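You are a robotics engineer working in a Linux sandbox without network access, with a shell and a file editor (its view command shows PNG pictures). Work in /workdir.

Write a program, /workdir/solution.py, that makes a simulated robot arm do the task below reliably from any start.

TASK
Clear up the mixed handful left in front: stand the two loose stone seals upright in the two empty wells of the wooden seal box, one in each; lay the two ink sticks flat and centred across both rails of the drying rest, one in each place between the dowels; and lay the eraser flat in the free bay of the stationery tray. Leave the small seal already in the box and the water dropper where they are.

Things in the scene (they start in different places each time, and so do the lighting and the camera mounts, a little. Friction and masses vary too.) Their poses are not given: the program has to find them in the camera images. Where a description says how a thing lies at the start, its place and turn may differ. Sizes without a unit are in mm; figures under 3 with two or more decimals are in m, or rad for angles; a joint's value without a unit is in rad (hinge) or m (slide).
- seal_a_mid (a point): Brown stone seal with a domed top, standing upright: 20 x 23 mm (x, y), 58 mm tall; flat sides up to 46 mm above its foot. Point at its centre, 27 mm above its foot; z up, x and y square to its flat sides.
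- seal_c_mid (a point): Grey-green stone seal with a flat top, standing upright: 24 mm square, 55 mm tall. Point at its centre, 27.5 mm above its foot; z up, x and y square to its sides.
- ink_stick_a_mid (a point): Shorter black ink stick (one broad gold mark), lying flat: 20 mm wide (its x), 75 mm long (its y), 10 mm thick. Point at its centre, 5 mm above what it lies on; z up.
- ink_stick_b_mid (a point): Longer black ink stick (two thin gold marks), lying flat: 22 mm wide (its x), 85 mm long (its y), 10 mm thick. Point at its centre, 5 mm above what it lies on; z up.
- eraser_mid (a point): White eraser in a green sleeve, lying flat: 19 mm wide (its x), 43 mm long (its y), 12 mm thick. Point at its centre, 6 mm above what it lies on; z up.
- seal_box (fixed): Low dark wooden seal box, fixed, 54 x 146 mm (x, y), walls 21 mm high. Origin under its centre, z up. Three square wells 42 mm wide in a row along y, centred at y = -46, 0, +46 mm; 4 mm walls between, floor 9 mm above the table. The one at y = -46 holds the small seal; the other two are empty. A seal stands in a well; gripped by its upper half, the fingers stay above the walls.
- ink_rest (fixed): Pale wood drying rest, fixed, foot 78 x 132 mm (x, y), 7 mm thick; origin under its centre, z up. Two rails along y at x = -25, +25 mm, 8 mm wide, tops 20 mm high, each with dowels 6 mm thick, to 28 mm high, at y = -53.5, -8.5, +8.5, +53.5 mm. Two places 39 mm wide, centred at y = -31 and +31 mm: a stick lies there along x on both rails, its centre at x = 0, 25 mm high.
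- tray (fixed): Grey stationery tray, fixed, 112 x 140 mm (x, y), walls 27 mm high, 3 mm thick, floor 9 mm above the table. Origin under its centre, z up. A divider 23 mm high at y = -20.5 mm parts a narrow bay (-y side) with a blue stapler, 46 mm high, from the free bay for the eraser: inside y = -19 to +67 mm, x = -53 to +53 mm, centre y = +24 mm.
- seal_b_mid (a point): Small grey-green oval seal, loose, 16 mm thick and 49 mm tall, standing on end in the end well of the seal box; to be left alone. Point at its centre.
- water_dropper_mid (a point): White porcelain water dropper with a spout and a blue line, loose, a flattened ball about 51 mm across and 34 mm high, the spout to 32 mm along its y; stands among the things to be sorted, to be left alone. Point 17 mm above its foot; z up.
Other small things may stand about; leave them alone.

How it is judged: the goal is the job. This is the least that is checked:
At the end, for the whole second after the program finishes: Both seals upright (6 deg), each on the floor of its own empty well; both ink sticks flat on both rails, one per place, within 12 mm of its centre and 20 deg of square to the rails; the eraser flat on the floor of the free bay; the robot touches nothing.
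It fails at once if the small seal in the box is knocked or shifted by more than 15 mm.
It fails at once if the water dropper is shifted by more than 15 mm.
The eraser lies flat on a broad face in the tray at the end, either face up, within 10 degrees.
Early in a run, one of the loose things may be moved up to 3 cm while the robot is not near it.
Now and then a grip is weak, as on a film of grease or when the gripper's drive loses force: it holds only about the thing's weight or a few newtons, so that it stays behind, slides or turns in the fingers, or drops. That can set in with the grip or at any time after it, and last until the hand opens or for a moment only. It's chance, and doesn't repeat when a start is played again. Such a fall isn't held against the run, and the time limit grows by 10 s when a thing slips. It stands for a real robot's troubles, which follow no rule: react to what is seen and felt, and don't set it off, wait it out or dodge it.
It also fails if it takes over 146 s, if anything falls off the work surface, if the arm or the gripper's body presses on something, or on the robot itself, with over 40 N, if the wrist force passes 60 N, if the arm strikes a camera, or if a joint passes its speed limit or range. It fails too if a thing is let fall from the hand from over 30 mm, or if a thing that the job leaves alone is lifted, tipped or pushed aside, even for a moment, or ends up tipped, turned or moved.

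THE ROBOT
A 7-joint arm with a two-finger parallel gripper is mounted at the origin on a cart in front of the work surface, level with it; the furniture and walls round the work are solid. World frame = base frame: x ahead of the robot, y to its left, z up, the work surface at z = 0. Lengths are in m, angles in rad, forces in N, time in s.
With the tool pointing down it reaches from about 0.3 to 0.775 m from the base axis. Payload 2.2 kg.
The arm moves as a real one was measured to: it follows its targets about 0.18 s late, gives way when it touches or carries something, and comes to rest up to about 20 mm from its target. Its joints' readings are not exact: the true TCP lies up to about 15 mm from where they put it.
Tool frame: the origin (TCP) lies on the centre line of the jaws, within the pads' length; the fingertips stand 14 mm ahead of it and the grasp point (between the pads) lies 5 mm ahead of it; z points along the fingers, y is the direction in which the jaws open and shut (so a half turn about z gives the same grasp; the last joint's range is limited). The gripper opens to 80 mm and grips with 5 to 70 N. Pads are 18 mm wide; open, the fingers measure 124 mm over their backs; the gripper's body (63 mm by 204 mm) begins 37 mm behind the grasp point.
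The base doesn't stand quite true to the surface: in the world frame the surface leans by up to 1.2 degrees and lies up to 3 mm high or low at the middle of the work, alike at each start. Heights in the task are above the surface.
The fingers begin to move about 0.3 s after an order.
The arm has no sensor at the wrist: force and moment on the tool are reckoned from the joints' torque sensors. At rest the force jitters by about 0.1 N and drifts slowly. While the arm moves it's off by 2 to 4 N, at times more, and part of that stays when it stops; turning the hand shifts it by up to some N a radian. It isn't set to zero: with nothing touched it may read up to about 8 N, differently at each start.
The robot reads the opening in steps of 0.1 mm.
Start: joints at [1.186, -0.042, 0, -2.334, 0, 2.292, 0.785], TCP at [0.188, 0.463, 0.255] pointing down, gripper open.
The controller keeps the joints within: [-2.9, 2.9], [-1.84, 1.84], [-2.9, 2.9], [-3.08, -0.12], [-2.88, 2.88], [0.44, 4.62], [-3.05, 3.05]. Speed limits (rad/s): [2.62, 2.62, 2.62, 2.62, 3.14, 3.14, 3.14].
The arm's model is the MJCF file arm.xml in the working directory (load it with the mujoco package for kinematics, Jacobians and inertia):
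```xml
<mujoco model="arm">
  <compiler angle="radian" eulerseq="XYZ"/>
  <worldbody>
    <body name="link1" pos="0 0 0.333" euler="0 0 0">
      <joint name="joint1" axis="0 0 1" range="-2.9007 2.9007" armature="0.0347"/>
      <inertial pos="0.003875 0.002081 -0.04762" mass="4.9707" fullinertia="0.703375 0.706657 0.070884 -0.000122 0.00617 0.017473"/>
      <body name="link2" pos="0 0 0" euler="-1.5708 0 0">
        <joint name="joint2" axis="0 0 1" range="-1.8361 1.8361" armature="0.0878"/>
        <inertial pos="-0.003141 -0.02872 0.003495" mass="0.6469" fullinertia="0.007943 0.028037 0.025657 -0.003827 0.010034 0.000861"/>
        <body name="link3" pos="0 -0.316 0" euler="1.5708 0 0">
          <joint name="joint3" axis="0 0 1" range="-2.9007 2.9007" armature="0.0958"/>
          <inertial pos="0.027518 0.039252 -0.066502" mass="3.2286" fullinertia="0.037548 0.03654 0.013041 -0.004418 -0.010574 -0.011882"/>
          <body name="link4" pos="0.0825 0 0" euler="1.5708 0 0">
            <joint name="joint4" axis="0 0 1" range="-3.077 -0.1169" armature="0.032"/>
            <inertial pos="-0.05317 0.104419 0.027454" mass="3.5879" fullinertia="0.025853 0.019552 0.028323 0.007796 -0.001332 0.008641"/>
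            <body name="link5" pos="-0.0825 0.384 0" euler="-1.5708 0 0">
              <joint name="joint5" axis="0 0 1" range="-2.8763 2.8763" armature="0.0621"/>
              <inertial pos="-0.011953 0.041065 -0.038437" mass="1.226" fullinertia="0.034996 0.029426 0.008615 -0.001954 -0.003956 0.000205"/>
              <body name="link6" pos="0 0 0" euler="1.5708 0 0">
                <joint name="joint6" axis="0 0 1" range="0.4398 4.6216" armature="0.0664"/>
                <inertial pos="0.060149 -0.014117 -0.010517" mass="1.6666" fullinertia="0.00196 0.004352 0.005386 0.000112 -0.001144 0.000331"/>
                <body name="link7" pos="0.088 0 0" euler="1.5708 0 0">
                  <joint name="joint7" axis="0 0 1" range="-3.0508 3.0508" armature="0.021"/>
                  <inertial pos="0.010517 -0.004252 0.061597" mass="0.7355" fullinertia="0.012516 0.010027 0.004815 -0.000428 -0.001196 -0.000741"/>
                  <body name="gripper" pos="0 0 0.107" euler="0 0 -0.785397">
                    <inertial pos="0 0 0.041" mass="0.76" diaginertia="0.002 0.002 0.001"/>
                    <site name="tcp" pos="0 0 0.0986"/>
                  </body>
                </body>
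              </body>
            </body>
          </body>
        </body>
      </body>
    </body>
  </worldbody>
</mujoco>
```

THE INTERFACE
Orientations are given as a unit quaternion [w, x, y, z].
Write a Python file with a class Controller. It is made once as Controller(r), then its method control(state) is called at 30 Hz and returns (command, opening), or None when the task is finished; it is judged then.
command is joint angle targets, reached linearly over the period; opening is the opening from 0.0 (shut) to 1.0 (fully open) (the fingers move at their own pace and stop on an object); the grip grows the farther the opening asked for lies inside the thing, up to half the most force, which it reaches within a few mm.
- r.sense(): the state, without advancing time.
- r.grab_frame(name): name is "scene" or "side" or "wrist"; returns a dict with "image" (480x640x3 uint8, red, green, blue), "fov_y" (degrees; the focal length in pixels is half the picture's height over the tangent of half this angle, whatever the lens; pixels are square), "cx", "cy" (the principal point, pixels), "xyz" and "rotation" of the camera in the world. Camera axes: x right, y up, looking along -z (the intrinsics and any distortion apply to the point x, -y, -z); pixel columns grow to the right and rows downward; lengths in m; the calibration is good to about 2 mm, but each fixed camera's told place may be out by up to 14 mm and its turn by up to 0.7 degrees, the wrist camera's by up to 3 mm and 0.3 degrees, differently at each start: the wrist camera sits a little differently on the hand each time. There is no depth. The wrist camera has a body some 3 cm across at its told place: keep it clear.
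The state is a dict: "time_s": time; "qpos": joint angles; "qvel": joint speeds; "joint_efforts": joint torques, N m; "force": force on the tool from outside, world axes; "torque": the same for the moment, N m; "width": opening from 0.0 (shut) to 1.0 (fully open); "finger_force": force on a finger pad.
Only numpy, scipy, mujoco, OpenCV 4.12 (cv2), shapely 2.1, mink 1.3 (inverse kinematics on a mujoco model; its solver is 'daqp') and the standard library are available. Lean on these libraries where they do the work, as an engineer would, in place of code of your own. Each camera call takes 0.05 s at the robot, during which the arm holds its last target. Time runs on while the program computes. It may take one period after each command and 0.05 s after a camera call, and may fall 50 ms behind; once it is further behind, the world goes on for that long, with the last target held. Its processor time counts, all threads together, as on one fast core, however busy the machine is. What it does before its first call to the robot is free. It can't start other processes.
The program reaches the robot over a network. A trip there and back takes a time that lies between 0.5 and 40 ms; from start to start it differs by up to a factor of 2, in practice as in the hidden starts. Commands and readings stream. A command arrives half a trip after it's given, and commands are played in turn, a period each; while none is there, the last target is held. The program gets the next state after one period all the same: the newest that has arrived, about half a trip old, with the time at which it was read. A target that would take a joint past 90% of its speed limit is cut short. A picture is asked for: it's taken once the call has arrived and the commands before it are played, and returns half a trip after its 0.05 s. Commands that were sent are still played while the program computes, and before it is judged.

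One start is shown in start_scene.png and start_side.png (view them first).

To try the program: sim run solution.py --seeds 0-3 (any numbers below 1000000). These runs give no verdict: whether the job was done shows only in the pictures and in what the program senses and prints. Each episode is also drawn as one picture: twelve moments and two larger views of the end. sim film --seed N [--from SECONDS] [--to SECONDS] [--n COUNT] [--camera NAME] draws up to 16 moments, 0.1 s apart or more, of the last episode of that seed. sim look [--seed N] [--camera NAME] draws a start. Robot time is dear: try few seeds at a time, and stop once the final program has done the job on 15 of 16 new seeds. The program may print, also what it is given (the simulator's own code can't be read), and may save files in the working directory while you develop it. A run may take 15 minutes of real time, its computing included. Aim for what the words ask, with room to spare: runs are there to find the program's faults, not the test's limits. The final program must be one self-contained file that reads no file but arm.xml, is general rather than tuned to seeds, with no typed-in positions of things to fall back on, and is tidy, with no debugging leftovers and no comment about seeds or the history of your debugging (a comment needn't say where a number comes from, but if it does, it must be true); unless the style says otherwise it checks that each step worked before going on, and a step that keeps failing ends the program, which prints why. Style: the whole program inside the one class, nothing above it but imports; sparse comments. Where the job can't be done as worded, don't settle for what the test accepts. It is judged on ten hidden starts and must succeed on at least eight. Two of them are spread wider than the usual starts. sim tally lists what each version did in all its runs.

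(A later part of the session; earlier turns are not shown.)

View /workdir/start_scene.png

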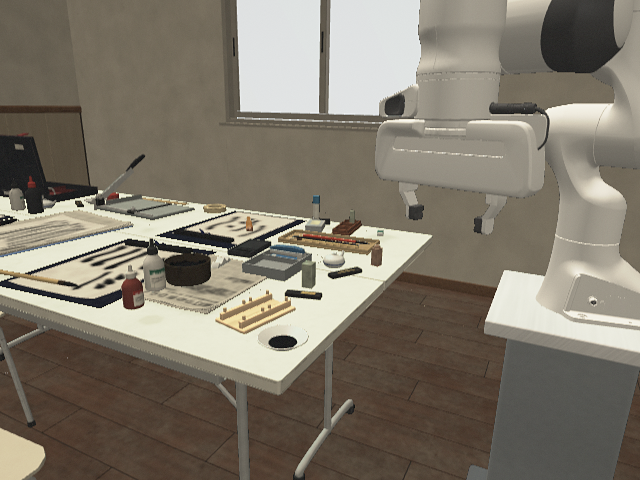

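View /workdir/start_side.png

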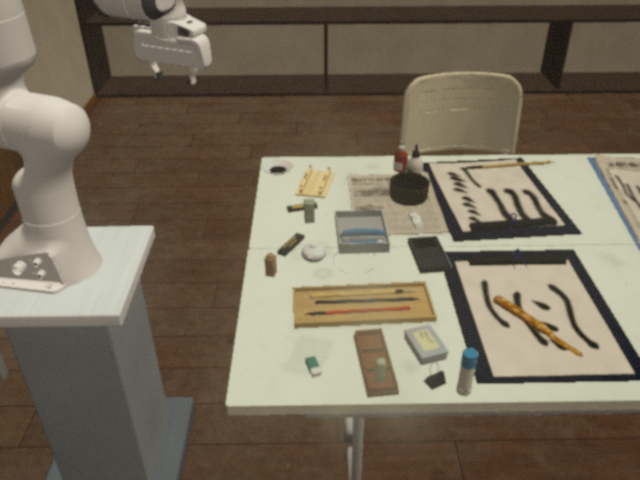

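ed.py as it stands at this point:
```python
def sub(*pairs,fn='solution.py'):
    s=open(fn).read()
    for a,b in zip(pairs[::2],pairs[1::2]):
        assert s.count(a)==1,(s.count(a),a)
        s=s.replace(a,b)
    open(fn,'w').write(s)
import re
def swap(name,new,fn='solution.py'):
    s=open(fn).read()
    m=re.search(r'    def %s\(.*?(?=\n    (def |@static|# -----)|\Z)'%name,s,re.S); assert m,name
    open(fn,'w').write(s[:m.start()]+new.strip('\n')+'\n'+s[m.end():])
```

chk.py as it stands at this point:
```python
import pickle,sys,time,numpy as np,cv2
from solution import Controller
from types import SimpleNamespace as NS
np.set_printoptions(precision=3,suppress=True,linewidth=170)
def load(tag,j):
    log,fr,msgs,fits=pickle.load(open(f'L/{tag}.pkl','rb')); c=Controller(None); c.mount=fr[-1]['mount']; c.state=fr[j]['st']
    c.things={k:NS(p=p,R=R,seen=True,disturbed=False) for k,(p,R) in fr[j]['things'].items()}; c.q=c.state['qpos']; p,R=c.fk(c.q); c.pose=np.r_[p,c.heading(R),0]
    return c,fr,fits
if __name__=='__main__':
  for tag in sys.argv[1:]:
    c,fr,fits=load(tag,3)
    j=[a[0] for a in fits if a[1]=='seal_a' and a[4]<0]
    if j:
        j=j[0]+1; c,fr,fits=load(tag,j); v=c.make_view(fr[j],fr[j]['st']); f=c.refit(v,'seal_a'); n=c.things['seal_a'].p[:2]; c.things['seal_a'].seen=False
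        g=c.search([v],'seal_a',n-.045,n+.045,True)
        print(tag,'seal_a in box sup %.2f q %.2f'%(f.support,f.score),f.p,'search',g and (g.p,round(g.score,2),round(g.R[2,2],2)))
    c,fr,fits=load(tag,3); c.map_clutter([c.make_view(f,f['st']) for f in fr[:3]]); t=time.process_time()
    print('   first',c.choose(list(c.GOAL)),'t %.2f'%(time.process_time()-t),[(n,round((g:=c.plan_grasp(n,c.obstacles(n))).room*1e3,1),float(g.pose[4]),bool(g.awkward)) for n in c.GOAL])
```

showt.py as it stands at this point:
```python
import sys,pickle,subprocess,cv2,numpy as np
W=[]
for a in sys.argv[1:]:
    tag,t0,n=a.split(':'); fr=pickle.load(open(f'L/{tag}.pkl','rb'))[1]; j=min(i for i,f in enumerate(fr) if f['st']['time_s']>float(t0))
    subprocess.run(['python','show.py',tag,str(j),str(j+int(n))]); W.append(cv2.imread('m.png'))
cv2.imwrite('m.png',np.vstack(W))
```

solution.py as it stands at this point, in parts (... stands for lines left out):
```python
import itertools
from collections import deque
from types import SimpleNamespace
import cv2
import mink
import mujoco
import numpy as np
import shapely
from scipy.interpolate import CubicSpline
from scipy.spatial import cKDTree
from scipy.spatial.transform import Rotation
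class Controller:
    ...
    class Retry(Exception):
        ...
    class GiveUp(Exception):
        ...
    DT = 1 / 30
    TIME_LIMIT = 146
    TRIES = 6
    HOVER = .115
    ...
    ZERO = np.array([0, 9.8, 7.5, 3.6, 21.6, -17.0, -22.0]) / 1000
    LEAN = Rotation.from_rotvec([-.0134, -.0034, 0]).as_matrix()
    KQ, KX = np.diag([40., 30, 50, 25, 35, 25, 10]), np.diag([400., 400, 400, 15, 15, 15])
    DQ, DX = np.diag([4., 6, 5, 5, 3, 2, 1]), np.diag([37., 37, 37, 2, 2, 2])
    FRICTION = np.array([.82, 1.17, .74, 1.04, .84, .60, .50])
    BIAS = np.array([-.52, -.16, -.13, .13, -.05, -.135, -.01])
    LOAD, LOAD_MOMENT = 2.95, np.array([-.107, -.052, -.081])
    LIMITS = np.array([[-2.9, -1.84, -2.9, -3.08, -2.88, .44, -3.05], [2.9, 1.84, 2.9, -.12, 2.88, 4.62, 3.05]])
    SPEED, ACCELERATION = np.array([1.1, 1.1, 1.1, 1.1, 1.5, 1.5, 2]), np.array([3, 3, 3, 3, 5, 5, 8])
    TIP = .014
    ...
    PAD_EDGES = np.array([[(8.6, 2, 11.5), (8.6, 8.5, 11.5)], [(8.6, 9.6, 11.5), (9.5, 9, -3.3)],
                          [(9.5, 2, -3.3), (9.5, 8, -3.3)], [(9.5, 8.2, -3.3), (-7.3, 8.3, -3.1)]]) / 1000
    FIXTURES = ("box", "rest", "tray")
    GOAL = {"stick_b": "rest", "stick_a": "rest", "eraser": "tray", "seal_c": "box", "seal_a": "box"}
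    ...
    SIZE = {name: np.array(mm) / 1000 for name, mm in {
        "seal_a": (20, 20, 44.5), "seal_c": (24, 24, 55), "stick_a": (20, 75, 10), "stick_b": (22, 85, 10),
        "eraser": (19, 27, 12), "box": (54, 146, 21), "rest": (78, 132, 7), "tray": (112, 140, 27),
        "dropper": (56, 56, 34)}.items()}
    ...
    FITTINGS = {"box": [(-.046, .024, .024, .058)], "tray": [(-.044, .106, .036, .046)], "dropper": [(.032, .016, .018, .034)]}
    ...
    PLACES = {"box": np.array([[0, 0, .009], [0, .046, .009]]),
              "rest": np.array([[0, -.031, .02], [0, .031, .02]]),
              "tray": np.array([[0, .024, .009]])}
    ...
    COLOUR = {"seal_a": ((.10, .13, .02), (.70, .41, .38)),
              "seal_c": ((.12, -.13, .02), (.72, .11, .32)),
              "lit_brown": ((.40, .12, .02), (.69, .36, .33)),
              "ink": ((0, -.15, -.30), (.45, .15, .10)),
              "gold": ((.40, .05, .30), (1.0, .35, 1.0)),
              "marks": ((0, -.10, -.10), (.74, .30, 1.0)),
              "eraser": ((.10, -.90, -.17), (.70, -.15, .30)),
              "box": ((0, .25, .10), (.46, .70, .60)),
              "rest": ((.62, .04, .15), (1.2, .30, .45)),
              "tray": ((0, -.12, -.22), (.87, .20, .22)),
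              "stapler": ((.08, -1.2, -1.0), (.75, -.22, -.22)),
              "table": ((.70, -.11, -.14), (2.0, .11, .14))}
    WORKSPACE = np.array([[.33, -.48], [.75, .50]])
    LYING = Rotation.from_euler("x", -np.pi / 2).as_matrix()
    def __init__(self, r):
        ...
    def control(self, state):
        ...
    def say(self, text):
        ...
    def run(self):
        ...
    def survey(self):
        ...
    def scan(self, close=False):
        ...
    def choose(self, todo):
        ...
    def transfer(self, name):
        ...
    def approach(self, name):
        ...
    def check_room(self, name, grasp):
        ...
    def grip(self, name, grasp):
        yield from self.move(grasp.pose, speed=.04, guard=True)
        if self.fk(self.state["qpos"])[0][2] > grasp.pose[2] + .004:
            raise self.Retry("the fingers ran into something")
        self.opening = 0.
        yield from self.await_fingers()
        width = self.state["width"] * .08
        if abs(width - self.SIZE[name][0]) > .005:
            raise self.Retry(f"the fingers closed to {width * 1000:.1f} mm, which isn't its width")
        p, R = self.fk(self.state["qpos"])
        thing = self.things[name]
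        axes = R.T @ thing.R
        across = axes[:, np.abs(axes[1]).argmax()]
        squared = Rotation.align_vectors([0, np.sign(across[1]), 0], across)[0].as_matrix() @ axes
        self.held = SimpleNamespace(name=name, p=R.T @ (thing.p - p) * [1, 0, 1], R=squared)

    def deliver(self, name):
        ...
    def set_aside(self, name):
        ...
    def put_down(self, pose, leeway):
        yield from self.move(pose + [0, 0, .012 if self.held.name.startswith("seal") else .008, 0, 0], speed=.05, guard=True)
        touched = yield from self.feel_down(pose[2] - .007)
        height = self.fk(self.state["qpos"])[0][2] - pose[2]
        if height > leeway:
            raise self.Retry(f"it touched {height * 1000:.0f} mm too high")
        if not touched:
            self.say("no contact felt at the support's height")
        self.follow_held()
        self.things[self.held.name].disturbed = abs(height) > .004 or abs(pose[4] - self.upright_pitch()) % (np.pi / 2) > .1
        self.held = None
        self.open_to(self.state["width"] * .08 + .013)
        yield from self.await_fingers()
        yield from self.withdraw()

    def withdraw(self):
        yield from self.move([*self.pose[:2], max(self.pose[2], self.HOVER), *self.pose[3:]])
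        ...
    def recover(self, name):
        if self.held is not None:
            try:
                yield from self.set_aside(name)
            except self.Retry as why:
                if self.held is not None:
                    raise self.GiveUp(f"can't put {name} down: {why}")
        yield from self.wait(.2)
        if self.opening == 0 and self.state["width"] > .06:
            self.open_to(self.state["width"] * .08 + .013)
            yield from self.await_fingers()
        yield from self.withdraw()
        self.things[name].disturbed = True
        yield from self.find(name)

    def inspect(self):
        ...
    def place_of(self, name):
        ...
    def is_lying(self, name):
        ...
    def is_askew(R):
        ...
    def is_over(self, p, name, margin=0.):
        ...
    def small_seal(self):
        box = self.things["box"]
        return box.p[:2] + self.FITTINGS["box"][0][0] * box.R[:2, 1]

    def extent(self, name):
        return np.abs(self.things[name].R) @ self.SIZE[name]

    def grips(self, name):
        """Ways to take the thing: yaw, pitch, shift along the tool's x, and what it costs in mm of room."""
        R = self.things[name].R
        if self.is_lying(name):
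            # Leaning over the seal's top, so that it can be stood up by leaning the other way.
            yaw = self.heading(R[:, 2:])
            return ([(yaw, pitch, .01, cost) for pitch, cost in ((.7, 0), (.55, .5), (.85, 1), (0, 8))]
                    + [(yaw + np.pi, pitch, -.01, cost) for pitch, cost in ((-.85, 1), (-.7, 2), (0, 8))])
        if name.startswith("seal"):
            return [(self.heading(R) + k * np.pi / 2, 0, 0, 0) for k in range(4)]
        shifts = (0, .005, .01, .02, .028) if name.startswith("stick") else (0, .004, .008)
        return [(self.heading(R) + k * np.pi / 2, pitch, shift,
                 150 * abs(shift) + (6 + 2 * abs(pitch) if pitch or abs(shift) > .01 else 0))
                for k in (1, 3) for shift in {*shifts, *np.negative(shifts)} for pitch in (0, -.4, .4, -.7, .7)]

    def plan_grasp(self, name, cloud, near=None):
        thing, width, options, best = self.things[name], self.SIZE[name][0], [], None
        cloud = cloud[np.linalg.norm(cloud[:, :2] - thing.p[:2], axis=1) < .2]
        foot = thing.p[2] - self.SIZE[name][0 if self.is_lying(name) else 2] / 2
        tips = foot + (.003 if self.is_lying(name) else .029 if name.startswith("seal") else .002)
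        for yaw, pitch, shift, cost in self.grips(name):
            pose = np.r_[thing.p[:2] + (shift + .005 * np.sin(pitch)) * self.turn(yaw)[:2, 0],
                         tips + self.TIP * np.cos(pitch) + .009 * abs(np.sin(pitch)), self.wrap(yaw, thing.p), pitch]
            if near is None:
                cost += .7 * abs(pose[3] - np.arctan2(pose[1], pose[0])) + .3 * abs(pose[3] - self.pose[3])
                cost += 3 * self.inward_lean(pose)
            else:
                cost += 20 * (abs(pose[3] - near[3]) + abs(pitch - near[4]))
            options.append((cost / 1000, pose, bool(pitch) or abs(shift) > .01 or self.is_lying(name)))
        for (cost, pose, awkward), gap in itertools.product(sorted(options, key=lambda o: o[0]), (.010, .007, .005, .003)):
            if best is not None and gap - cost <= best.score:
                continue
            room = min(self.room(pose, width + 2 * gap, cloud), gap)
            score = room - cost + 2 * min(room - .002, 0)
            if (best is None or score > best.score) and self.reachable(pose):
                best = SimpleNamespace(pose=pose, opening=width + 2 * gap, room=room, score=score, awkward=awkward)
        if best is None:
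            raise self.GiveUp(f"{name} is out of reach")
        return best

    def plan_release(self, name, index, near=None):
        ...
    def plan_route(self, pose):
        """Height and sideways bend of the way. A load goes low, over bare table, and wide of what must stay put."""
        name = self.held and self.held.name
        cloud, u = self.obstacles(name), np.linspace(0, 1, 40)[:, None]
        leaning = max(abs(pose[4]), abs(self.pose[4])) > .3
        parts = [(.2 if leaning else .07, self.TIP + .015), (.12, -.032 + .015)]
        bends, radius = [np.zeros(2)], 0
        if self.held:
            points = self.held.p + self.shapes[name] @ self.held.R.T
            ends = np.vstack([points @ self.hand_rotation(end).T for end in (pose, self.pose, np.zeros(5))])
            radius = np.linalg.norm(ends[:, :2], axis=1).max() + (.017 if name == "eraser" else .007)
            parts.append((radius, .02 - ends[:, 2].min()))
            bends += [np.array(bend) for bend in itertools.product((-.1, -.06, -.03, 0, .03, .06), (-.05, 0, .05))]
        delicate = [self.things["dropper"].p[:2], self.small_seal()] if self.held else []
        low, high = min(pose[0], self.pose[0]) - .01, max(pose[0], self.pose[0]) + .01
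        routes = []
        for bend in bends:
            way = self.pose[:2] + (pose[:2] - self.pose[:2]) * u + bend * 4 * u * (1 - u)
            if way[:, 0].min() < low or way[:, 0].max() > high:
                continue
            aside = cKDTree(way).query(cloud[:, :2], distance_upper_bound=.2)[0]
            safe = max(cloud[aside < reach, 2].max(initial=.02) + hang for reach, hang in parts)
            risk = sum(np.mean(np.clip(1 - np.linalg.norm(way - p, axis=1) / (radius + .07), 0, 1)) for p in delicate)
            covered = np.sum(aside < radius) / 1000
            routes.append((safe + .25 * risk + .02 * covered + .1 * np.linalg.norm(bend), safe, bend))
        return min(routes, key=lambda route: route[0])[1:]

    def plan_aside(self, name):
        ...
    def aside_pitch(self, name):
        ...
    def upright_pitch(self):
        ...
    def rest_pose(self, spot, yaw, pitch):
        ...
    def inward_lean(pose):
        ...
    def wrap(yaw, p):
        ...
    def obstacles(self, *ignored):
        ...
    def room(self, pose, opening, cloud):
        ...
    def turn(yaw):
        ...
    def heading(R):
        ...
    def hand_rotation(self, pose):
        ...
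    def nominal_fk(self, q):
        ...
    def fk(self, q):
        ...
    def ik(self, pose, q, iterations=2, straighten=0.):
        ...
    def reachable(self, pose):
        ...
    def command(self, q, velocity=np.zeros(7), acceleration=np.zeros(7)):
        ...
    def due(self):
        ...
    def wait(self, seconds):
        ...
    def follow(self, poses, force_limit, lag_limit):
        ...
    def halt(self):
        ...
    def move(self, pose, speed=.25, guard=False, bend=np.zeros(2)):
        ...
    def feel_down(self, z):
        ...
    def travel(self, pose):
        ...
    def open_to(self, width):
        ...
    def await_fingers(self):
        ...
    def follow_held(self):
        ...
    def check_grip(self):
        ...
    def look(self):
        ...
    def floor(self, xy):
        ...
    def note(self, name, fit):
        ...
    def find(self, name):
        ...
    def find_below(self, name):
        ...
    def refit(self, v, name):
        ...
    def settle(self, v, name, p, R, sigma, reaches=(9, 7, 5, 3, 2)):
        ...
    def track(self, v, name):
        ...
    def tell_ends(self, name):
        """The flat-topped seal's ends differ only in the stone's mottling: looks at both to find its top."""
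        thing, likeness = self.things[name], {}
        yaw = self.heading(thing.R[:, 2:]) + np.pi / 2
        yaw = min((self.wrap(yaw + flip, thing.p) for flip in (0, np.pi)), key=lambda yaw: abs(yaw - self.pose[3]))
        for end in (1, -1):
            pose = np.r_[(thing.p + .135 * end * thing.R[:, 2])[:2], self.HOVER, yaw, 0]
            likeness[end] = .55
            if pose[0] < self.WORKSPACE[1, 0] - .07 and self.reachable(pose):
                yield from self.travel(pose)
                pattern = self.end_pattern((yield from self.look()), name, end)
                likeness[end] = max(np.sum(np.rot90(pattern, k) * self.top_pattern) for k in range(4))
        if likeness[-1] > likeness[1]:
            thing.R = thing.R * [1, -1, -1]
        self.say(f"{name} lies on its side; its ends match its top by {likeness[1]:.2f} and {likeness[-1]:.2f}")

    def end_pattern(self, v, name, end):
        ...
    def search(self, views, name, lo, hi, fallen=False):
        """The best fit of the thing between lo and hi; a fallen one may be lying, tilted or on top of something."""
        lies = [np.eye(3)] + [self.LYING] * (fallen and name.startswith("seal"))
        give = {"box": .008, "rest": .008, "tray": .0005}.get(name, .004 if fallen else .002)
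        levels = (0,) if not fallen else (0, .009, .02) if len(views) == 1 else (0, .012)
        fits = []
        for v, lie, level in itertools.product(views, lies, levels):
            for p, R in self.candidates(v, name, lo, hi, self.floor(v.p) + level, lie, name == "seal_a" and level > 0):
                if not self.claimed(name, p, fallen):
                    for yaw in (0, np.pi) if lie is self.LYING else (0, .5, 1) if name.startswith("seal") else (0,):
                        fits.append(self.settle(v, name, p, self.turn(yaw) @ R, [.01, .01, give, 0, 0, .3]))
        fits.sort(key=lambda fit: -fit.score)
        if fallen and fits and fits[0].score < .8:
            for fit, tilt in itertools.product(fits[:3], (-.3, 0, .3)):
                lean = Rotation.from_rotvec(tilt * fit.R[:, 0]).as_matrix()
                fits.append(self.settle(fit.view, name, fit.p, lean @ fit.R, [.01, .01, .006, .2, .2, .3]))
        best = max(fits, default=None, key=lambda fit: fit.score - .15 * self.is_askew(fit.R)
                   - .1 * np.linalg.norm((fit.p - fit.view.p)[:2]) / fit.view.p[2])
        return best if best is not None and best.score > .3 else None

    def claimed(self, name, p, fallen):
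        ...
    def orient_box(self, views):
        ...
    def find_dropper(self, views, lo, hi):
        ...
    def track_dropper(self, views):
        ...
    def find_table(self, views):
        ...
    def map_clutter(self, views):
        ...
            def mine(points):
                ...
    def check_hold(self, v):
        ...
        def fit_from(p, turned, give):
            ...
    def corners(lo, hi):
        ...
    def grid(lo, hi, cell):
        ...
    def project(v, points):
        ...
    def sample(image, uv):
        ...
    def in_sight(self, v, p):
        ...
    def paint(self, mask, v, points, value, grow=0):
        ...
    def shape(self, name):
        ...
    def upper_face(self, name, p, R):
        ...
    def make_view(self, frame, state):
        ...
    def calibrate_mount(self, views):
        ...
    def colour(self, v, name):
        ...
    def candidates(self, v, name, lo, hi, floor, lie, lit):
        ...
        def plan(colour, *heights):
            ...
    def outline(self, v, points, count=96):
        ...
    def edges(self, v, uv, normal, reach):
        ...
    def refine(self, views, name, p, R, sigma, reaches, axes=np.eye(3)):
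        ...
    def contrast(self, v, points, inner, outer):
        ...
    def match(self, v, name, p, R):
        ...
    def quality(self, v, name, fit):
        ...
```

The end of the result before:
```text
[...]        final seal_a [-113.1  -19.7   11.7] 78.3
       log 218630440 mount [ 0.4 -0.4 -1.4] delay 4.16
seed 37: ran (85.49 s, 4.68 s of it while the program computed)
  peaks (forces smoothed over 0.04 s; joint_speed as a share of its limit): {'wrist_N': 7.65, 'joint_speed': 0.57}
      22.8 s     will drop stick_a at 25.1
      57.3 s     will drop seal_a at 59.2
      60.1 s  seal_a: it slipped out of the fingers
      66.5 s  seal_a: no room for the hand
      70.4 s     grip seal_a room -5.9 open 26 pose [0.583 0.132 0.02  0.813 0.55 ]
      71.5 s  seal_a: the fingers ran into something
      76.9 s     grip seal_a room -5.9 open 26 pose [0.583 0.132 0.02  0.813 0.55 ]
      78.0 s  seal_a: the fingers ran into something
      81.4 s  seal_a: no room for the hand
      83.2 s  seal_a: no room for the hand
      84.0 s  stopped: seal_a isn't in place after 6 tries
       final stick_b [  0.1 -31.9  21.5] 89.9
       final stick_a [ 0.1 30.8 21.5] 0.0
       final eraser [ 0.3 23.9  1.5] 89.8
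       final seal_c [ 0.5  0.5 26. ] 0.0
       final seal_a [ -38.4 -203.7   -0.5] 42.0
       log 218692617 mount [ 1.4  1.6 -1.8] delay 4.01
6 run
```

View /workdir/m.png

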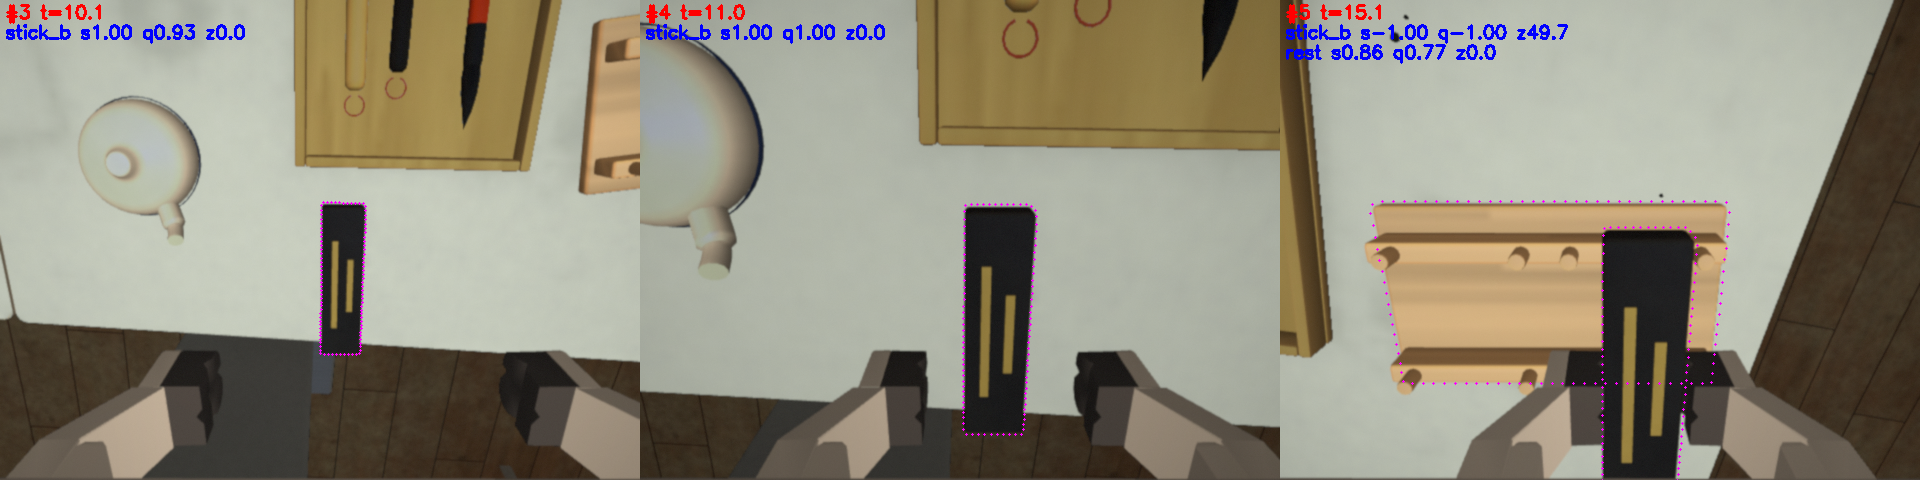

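```bash
cd /workdir; python showt.py 218630440:26:3 218692617:60.2:3 218562264:45.6:3 218555268:61:3 218623478:86:3
```

View /workdir/m.png

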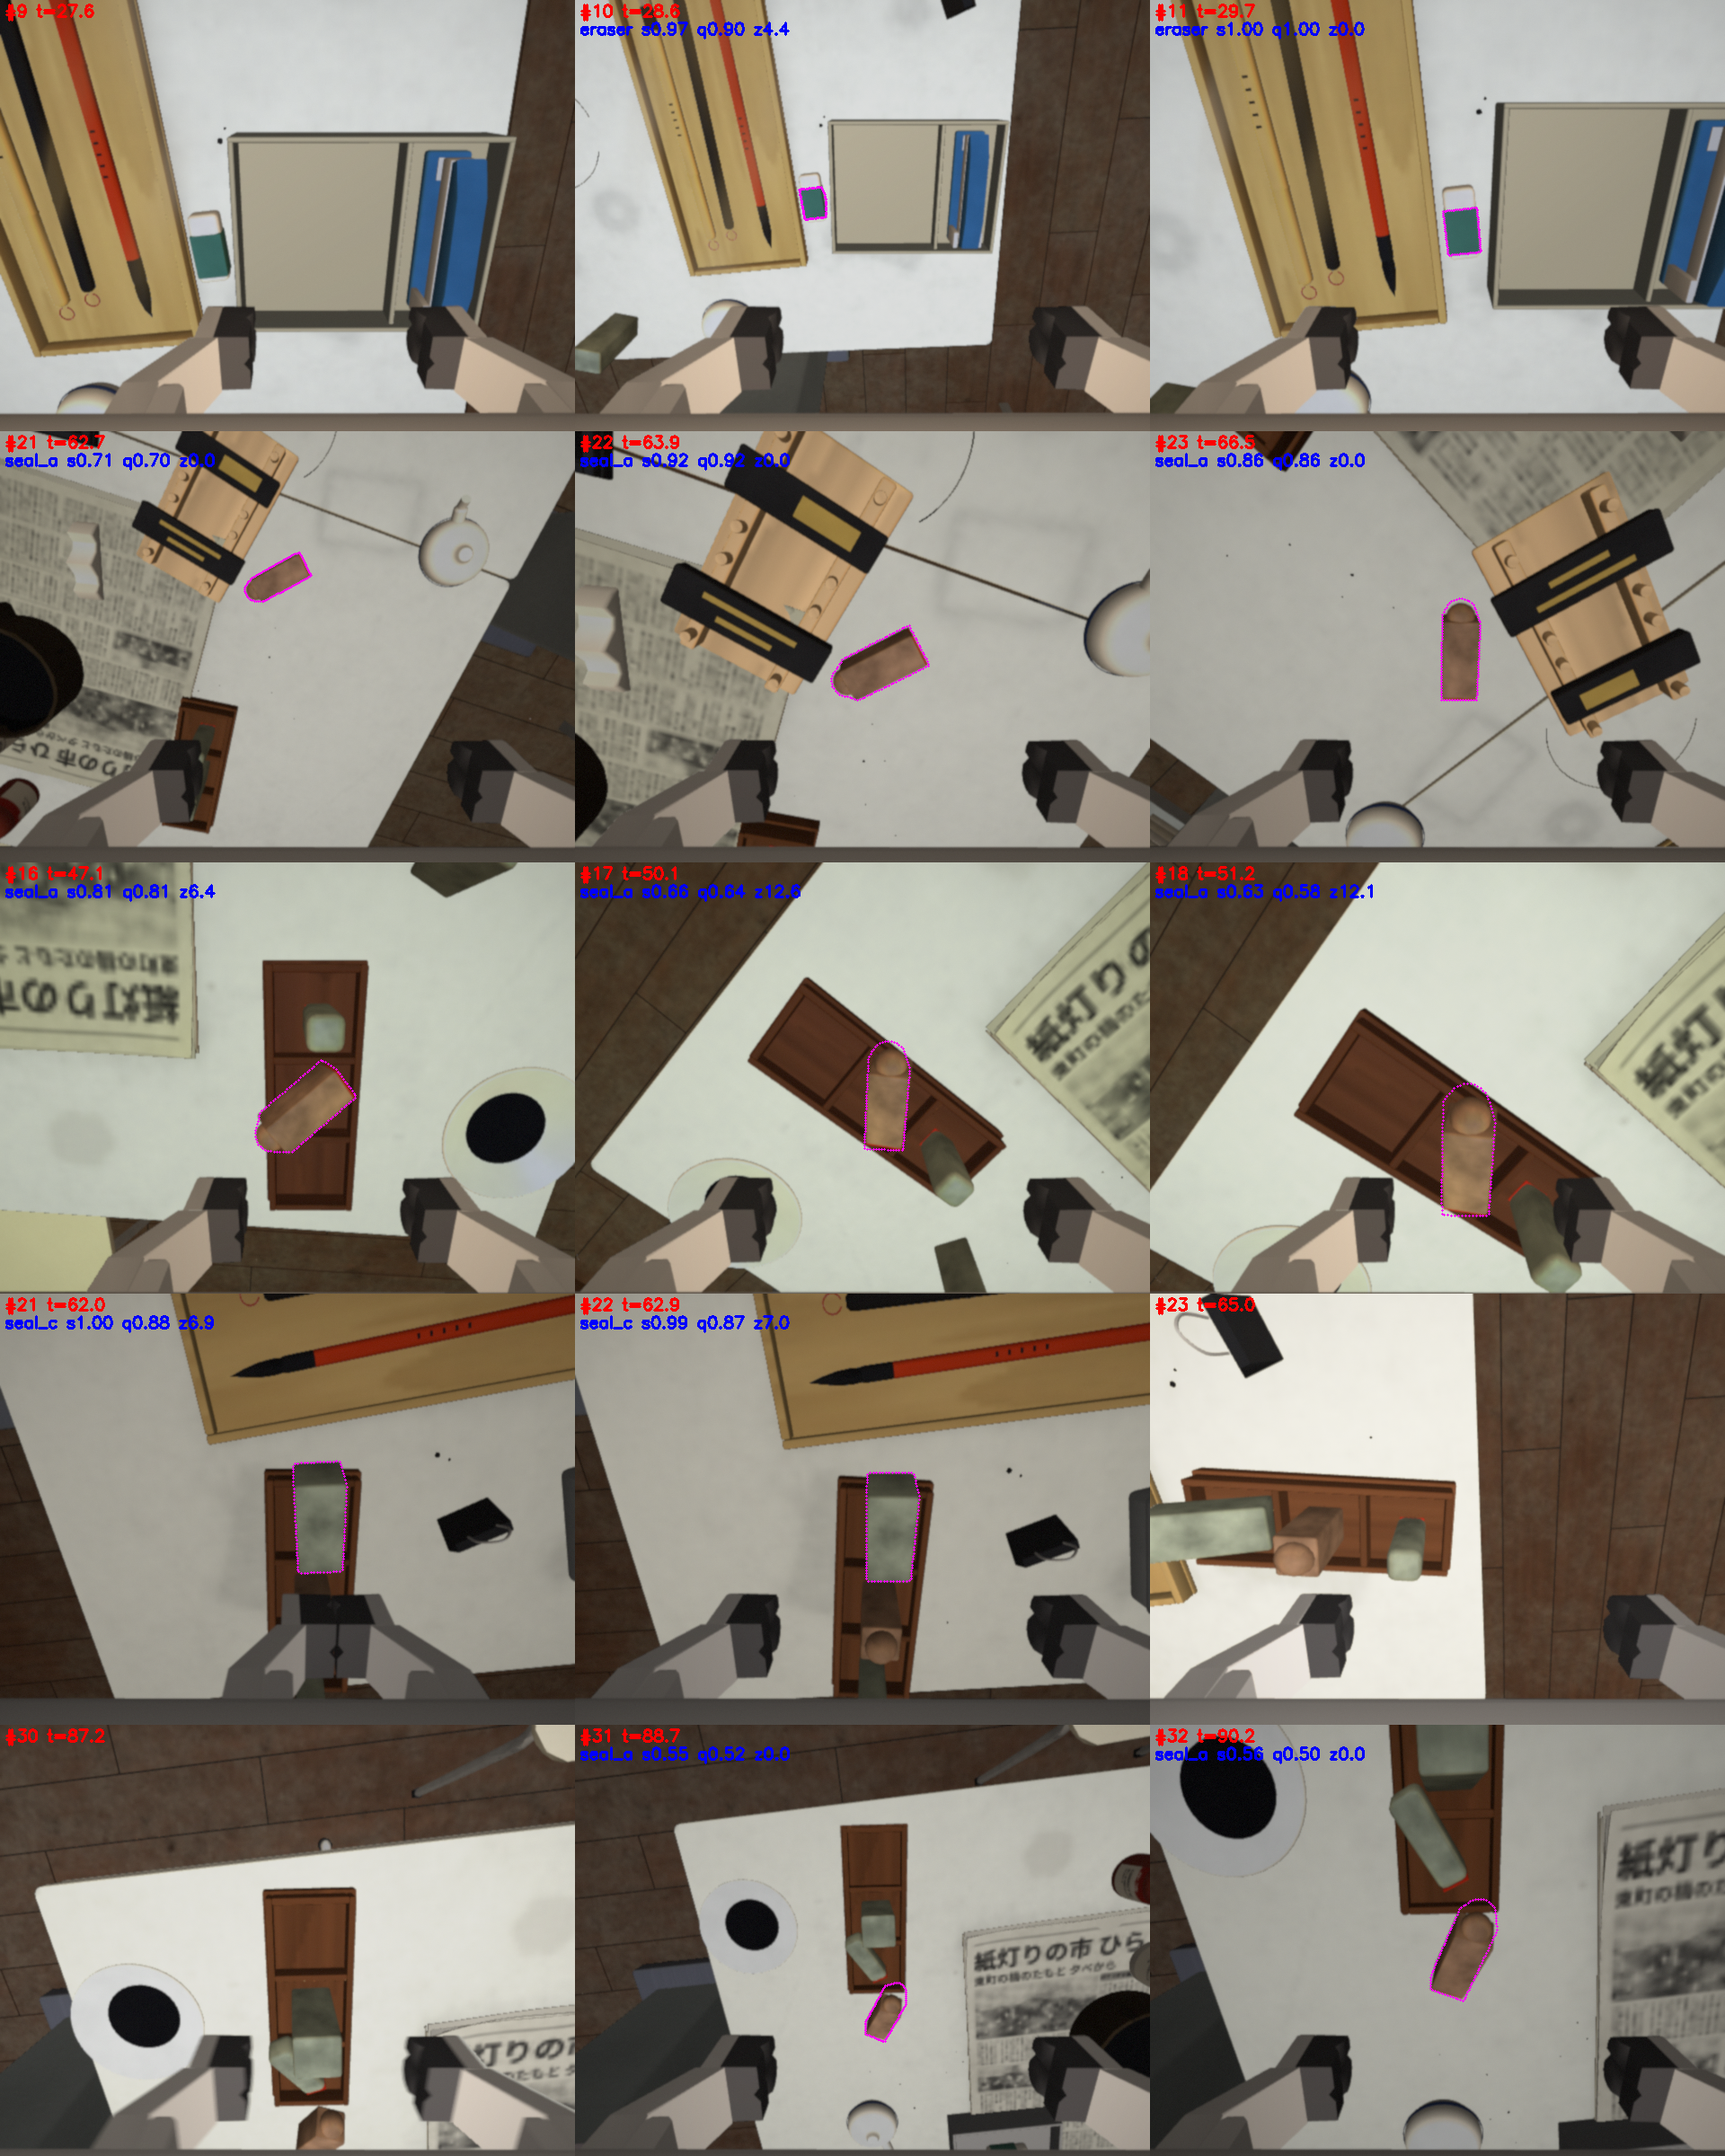

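```bash
cd /workdir; python - <<'E'
from ed import sub,swap
swap('grips','''
    def grips(self, name):
        """Ways to take the thing: yaw, pitch, shift along the tool's x, fingertips over its underside, cost in mm of room."""
        R = self.things[name].R
        if self.is_lying(name):
            # Leaning over the seal's top, it can be stood up by leaning the other way; if not, it's only moved.
            yaw = self.heading(R[:, 2:])
            ways = [(yaw, pitch, .01, cost) for pitch, cost in ((.7, 0), (.55, .5), (.85, 1))]
            ways += [(yaw + np.pi, pitch, -.01, cost) for pitch, cost in ((-.85, 1), (-.7, 2))]
            ways += [(yaw + flip, 0, shift, 8 + 100 * abs(shift)) for flip in (0, np.pi) for shift in (0, -.008, .008, -.016, .016)]
            return [(yaw, pitch, shift, tips, cost + 400 * (tips - .003)) for yaw, pitch, shift, cost in ways
                    for tips in (.003, .007, .011)]
        if name.startswith("seal"):
            return [(self.heading(R) + k * np.pi / 2, 0, 0, .029, 0) for k in range(4)]
        shifts = (0, .005, .01, .02, .028) if name.startswith("stick") else (0, .004, .008)
        return [(self.heading(R) + k * np.pi / 2, pitch, shift, .002,
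                 150 * abs(shift) + (6 + 2 * abs(pitch) if pitch or abs(shift) > .01 else 0))
                for k in (1, 3) for shift in {*shifts, *np.negative(shifts)} for pitch in (0, -.4, .4, -.7, .7)]
''')
sub('''        tips = foot + (.003 if self.is_lying(name) else .029 if name.startswith("seal") else .002)
        for yaw, pitch, shift, cost in self.grips(name):
''','''        for yaw, pitch, shift, tips, cost in self.grips(name):
''',
'''tips + self.TIP * np.cos(pitch) + .009''','''foot + tips + self.TIP * np.cos(pitch) + .009''',
'''        if self.fk(self.state["qpos"])[0][2] > grasp.pose[2] + .004:
''','''        if self.fk(self.state["qpos"])[0][2] > grasp.pose[2] + (.008 if self.is_lying(name) else .004):
''',
'''[np.eye(3)] + [self.LYING] * (fallen and name.startswith("seal"))''','''[np.eye(3), self.LYING] if fallen and name.startswith("seal") else [np.eye(3)]''',
'''        yield from self.withdraw()
        self.things[name].disturbed = True
''','''        yield from self.withdraw()
        yield from self.await_fingers()
        self.things[name].disturbed = True
''',
'''        if likeness[-1] > likeness[1]:''','''        if likeness[-1] > likeness[1] + thing.R[2, 2]:''',
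'''(-.1, -.06, -.03, 0, .03, .06), (-.05, 0, .05))]''','''(-.14, -.1, -.06, -.03, 0, .03), (-.07, 0, .07))]''',
'''        low, high = min(pose[0], self.pose[0]) - .01, max(pose[0], self.pose[0]) + .01
''','',
'''            if way[:, 0].min() < low or way[:, 0].max() > high:
                continue
''','''            if bend.any() and (way[:, 0].max() > way[[0, -1], 0].max() + .01
                               or not shapely.contains_xy(inland, *way[8:-8].T).all()):
                continue
''',
'''        routes = []
''','''        inland, routes = self.held and self.table.buffer(-.04), []
''',
'safe + .25 * risk + .02 * covered + .1 *','safe + .4 * risk + .02 * covered + .1 *')
E
cat > rt.py <<'E'
from chk import *
import glob,os
W=[]
for tag in ('218623478','218692617','217539390','217613498','217633952','217649017'):
    c,fr,fits=load(tag,3); log=pickle.load(open(f'L/{tag}.pkl','rb'))[0]; V=[c.make_view(f,f['st']) for f in fr[:3]]; c.find_table(V); c.map_clutter(V)
    im=np.full((450,950,3),255,np.uint8); P=lambda p:(int((.5-p[1])*1000),int((.76-p[0])*1000))
    for p in c.obstacles(): cv2.circle(im,P(p),1,(0,0,0) if p[2]>.03 else (170,170,170),-1)
    for j,f in enumerate(fr):
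        if f['held'] and j>0:
            c2,_,_=load(tag,j); c2.clutter=c.clutter; c2.table=c.table; n,p,R=f['held']; c2.held=NS(name=n,p=p,R=R); end=c2.pose.copy(); c2.pose=load(tag,j-1)[0].pose
            c2.pose[3]=c2.wrap(c2.pose[3],c2.pose)
            safe,b=c2.plan_route(end); u=np.linspace(0,1,30)[:,None]; way=c2.pose[:2]+(end[:2]-c2.pose[:2])*u+b*4*u*(1-u)
            cv2.polylines(im,[np.array([P(w) for w in way])],False,(0,0,255) if 'seal' in n else (255,0,0),2); cv2.putText(im,'%s %d'%(n,1e3*(safe-(.043 if 'seal' in n else .016))),P(way[0]),0,.5,(0,130,0),2)
    W.append(im)
cv2.imwrite('m.png',np.vstack([np.hstack(W[i:i+2]) for i in range(0,6,2)]))
E
python rt.py
```

View /workdir/m.png

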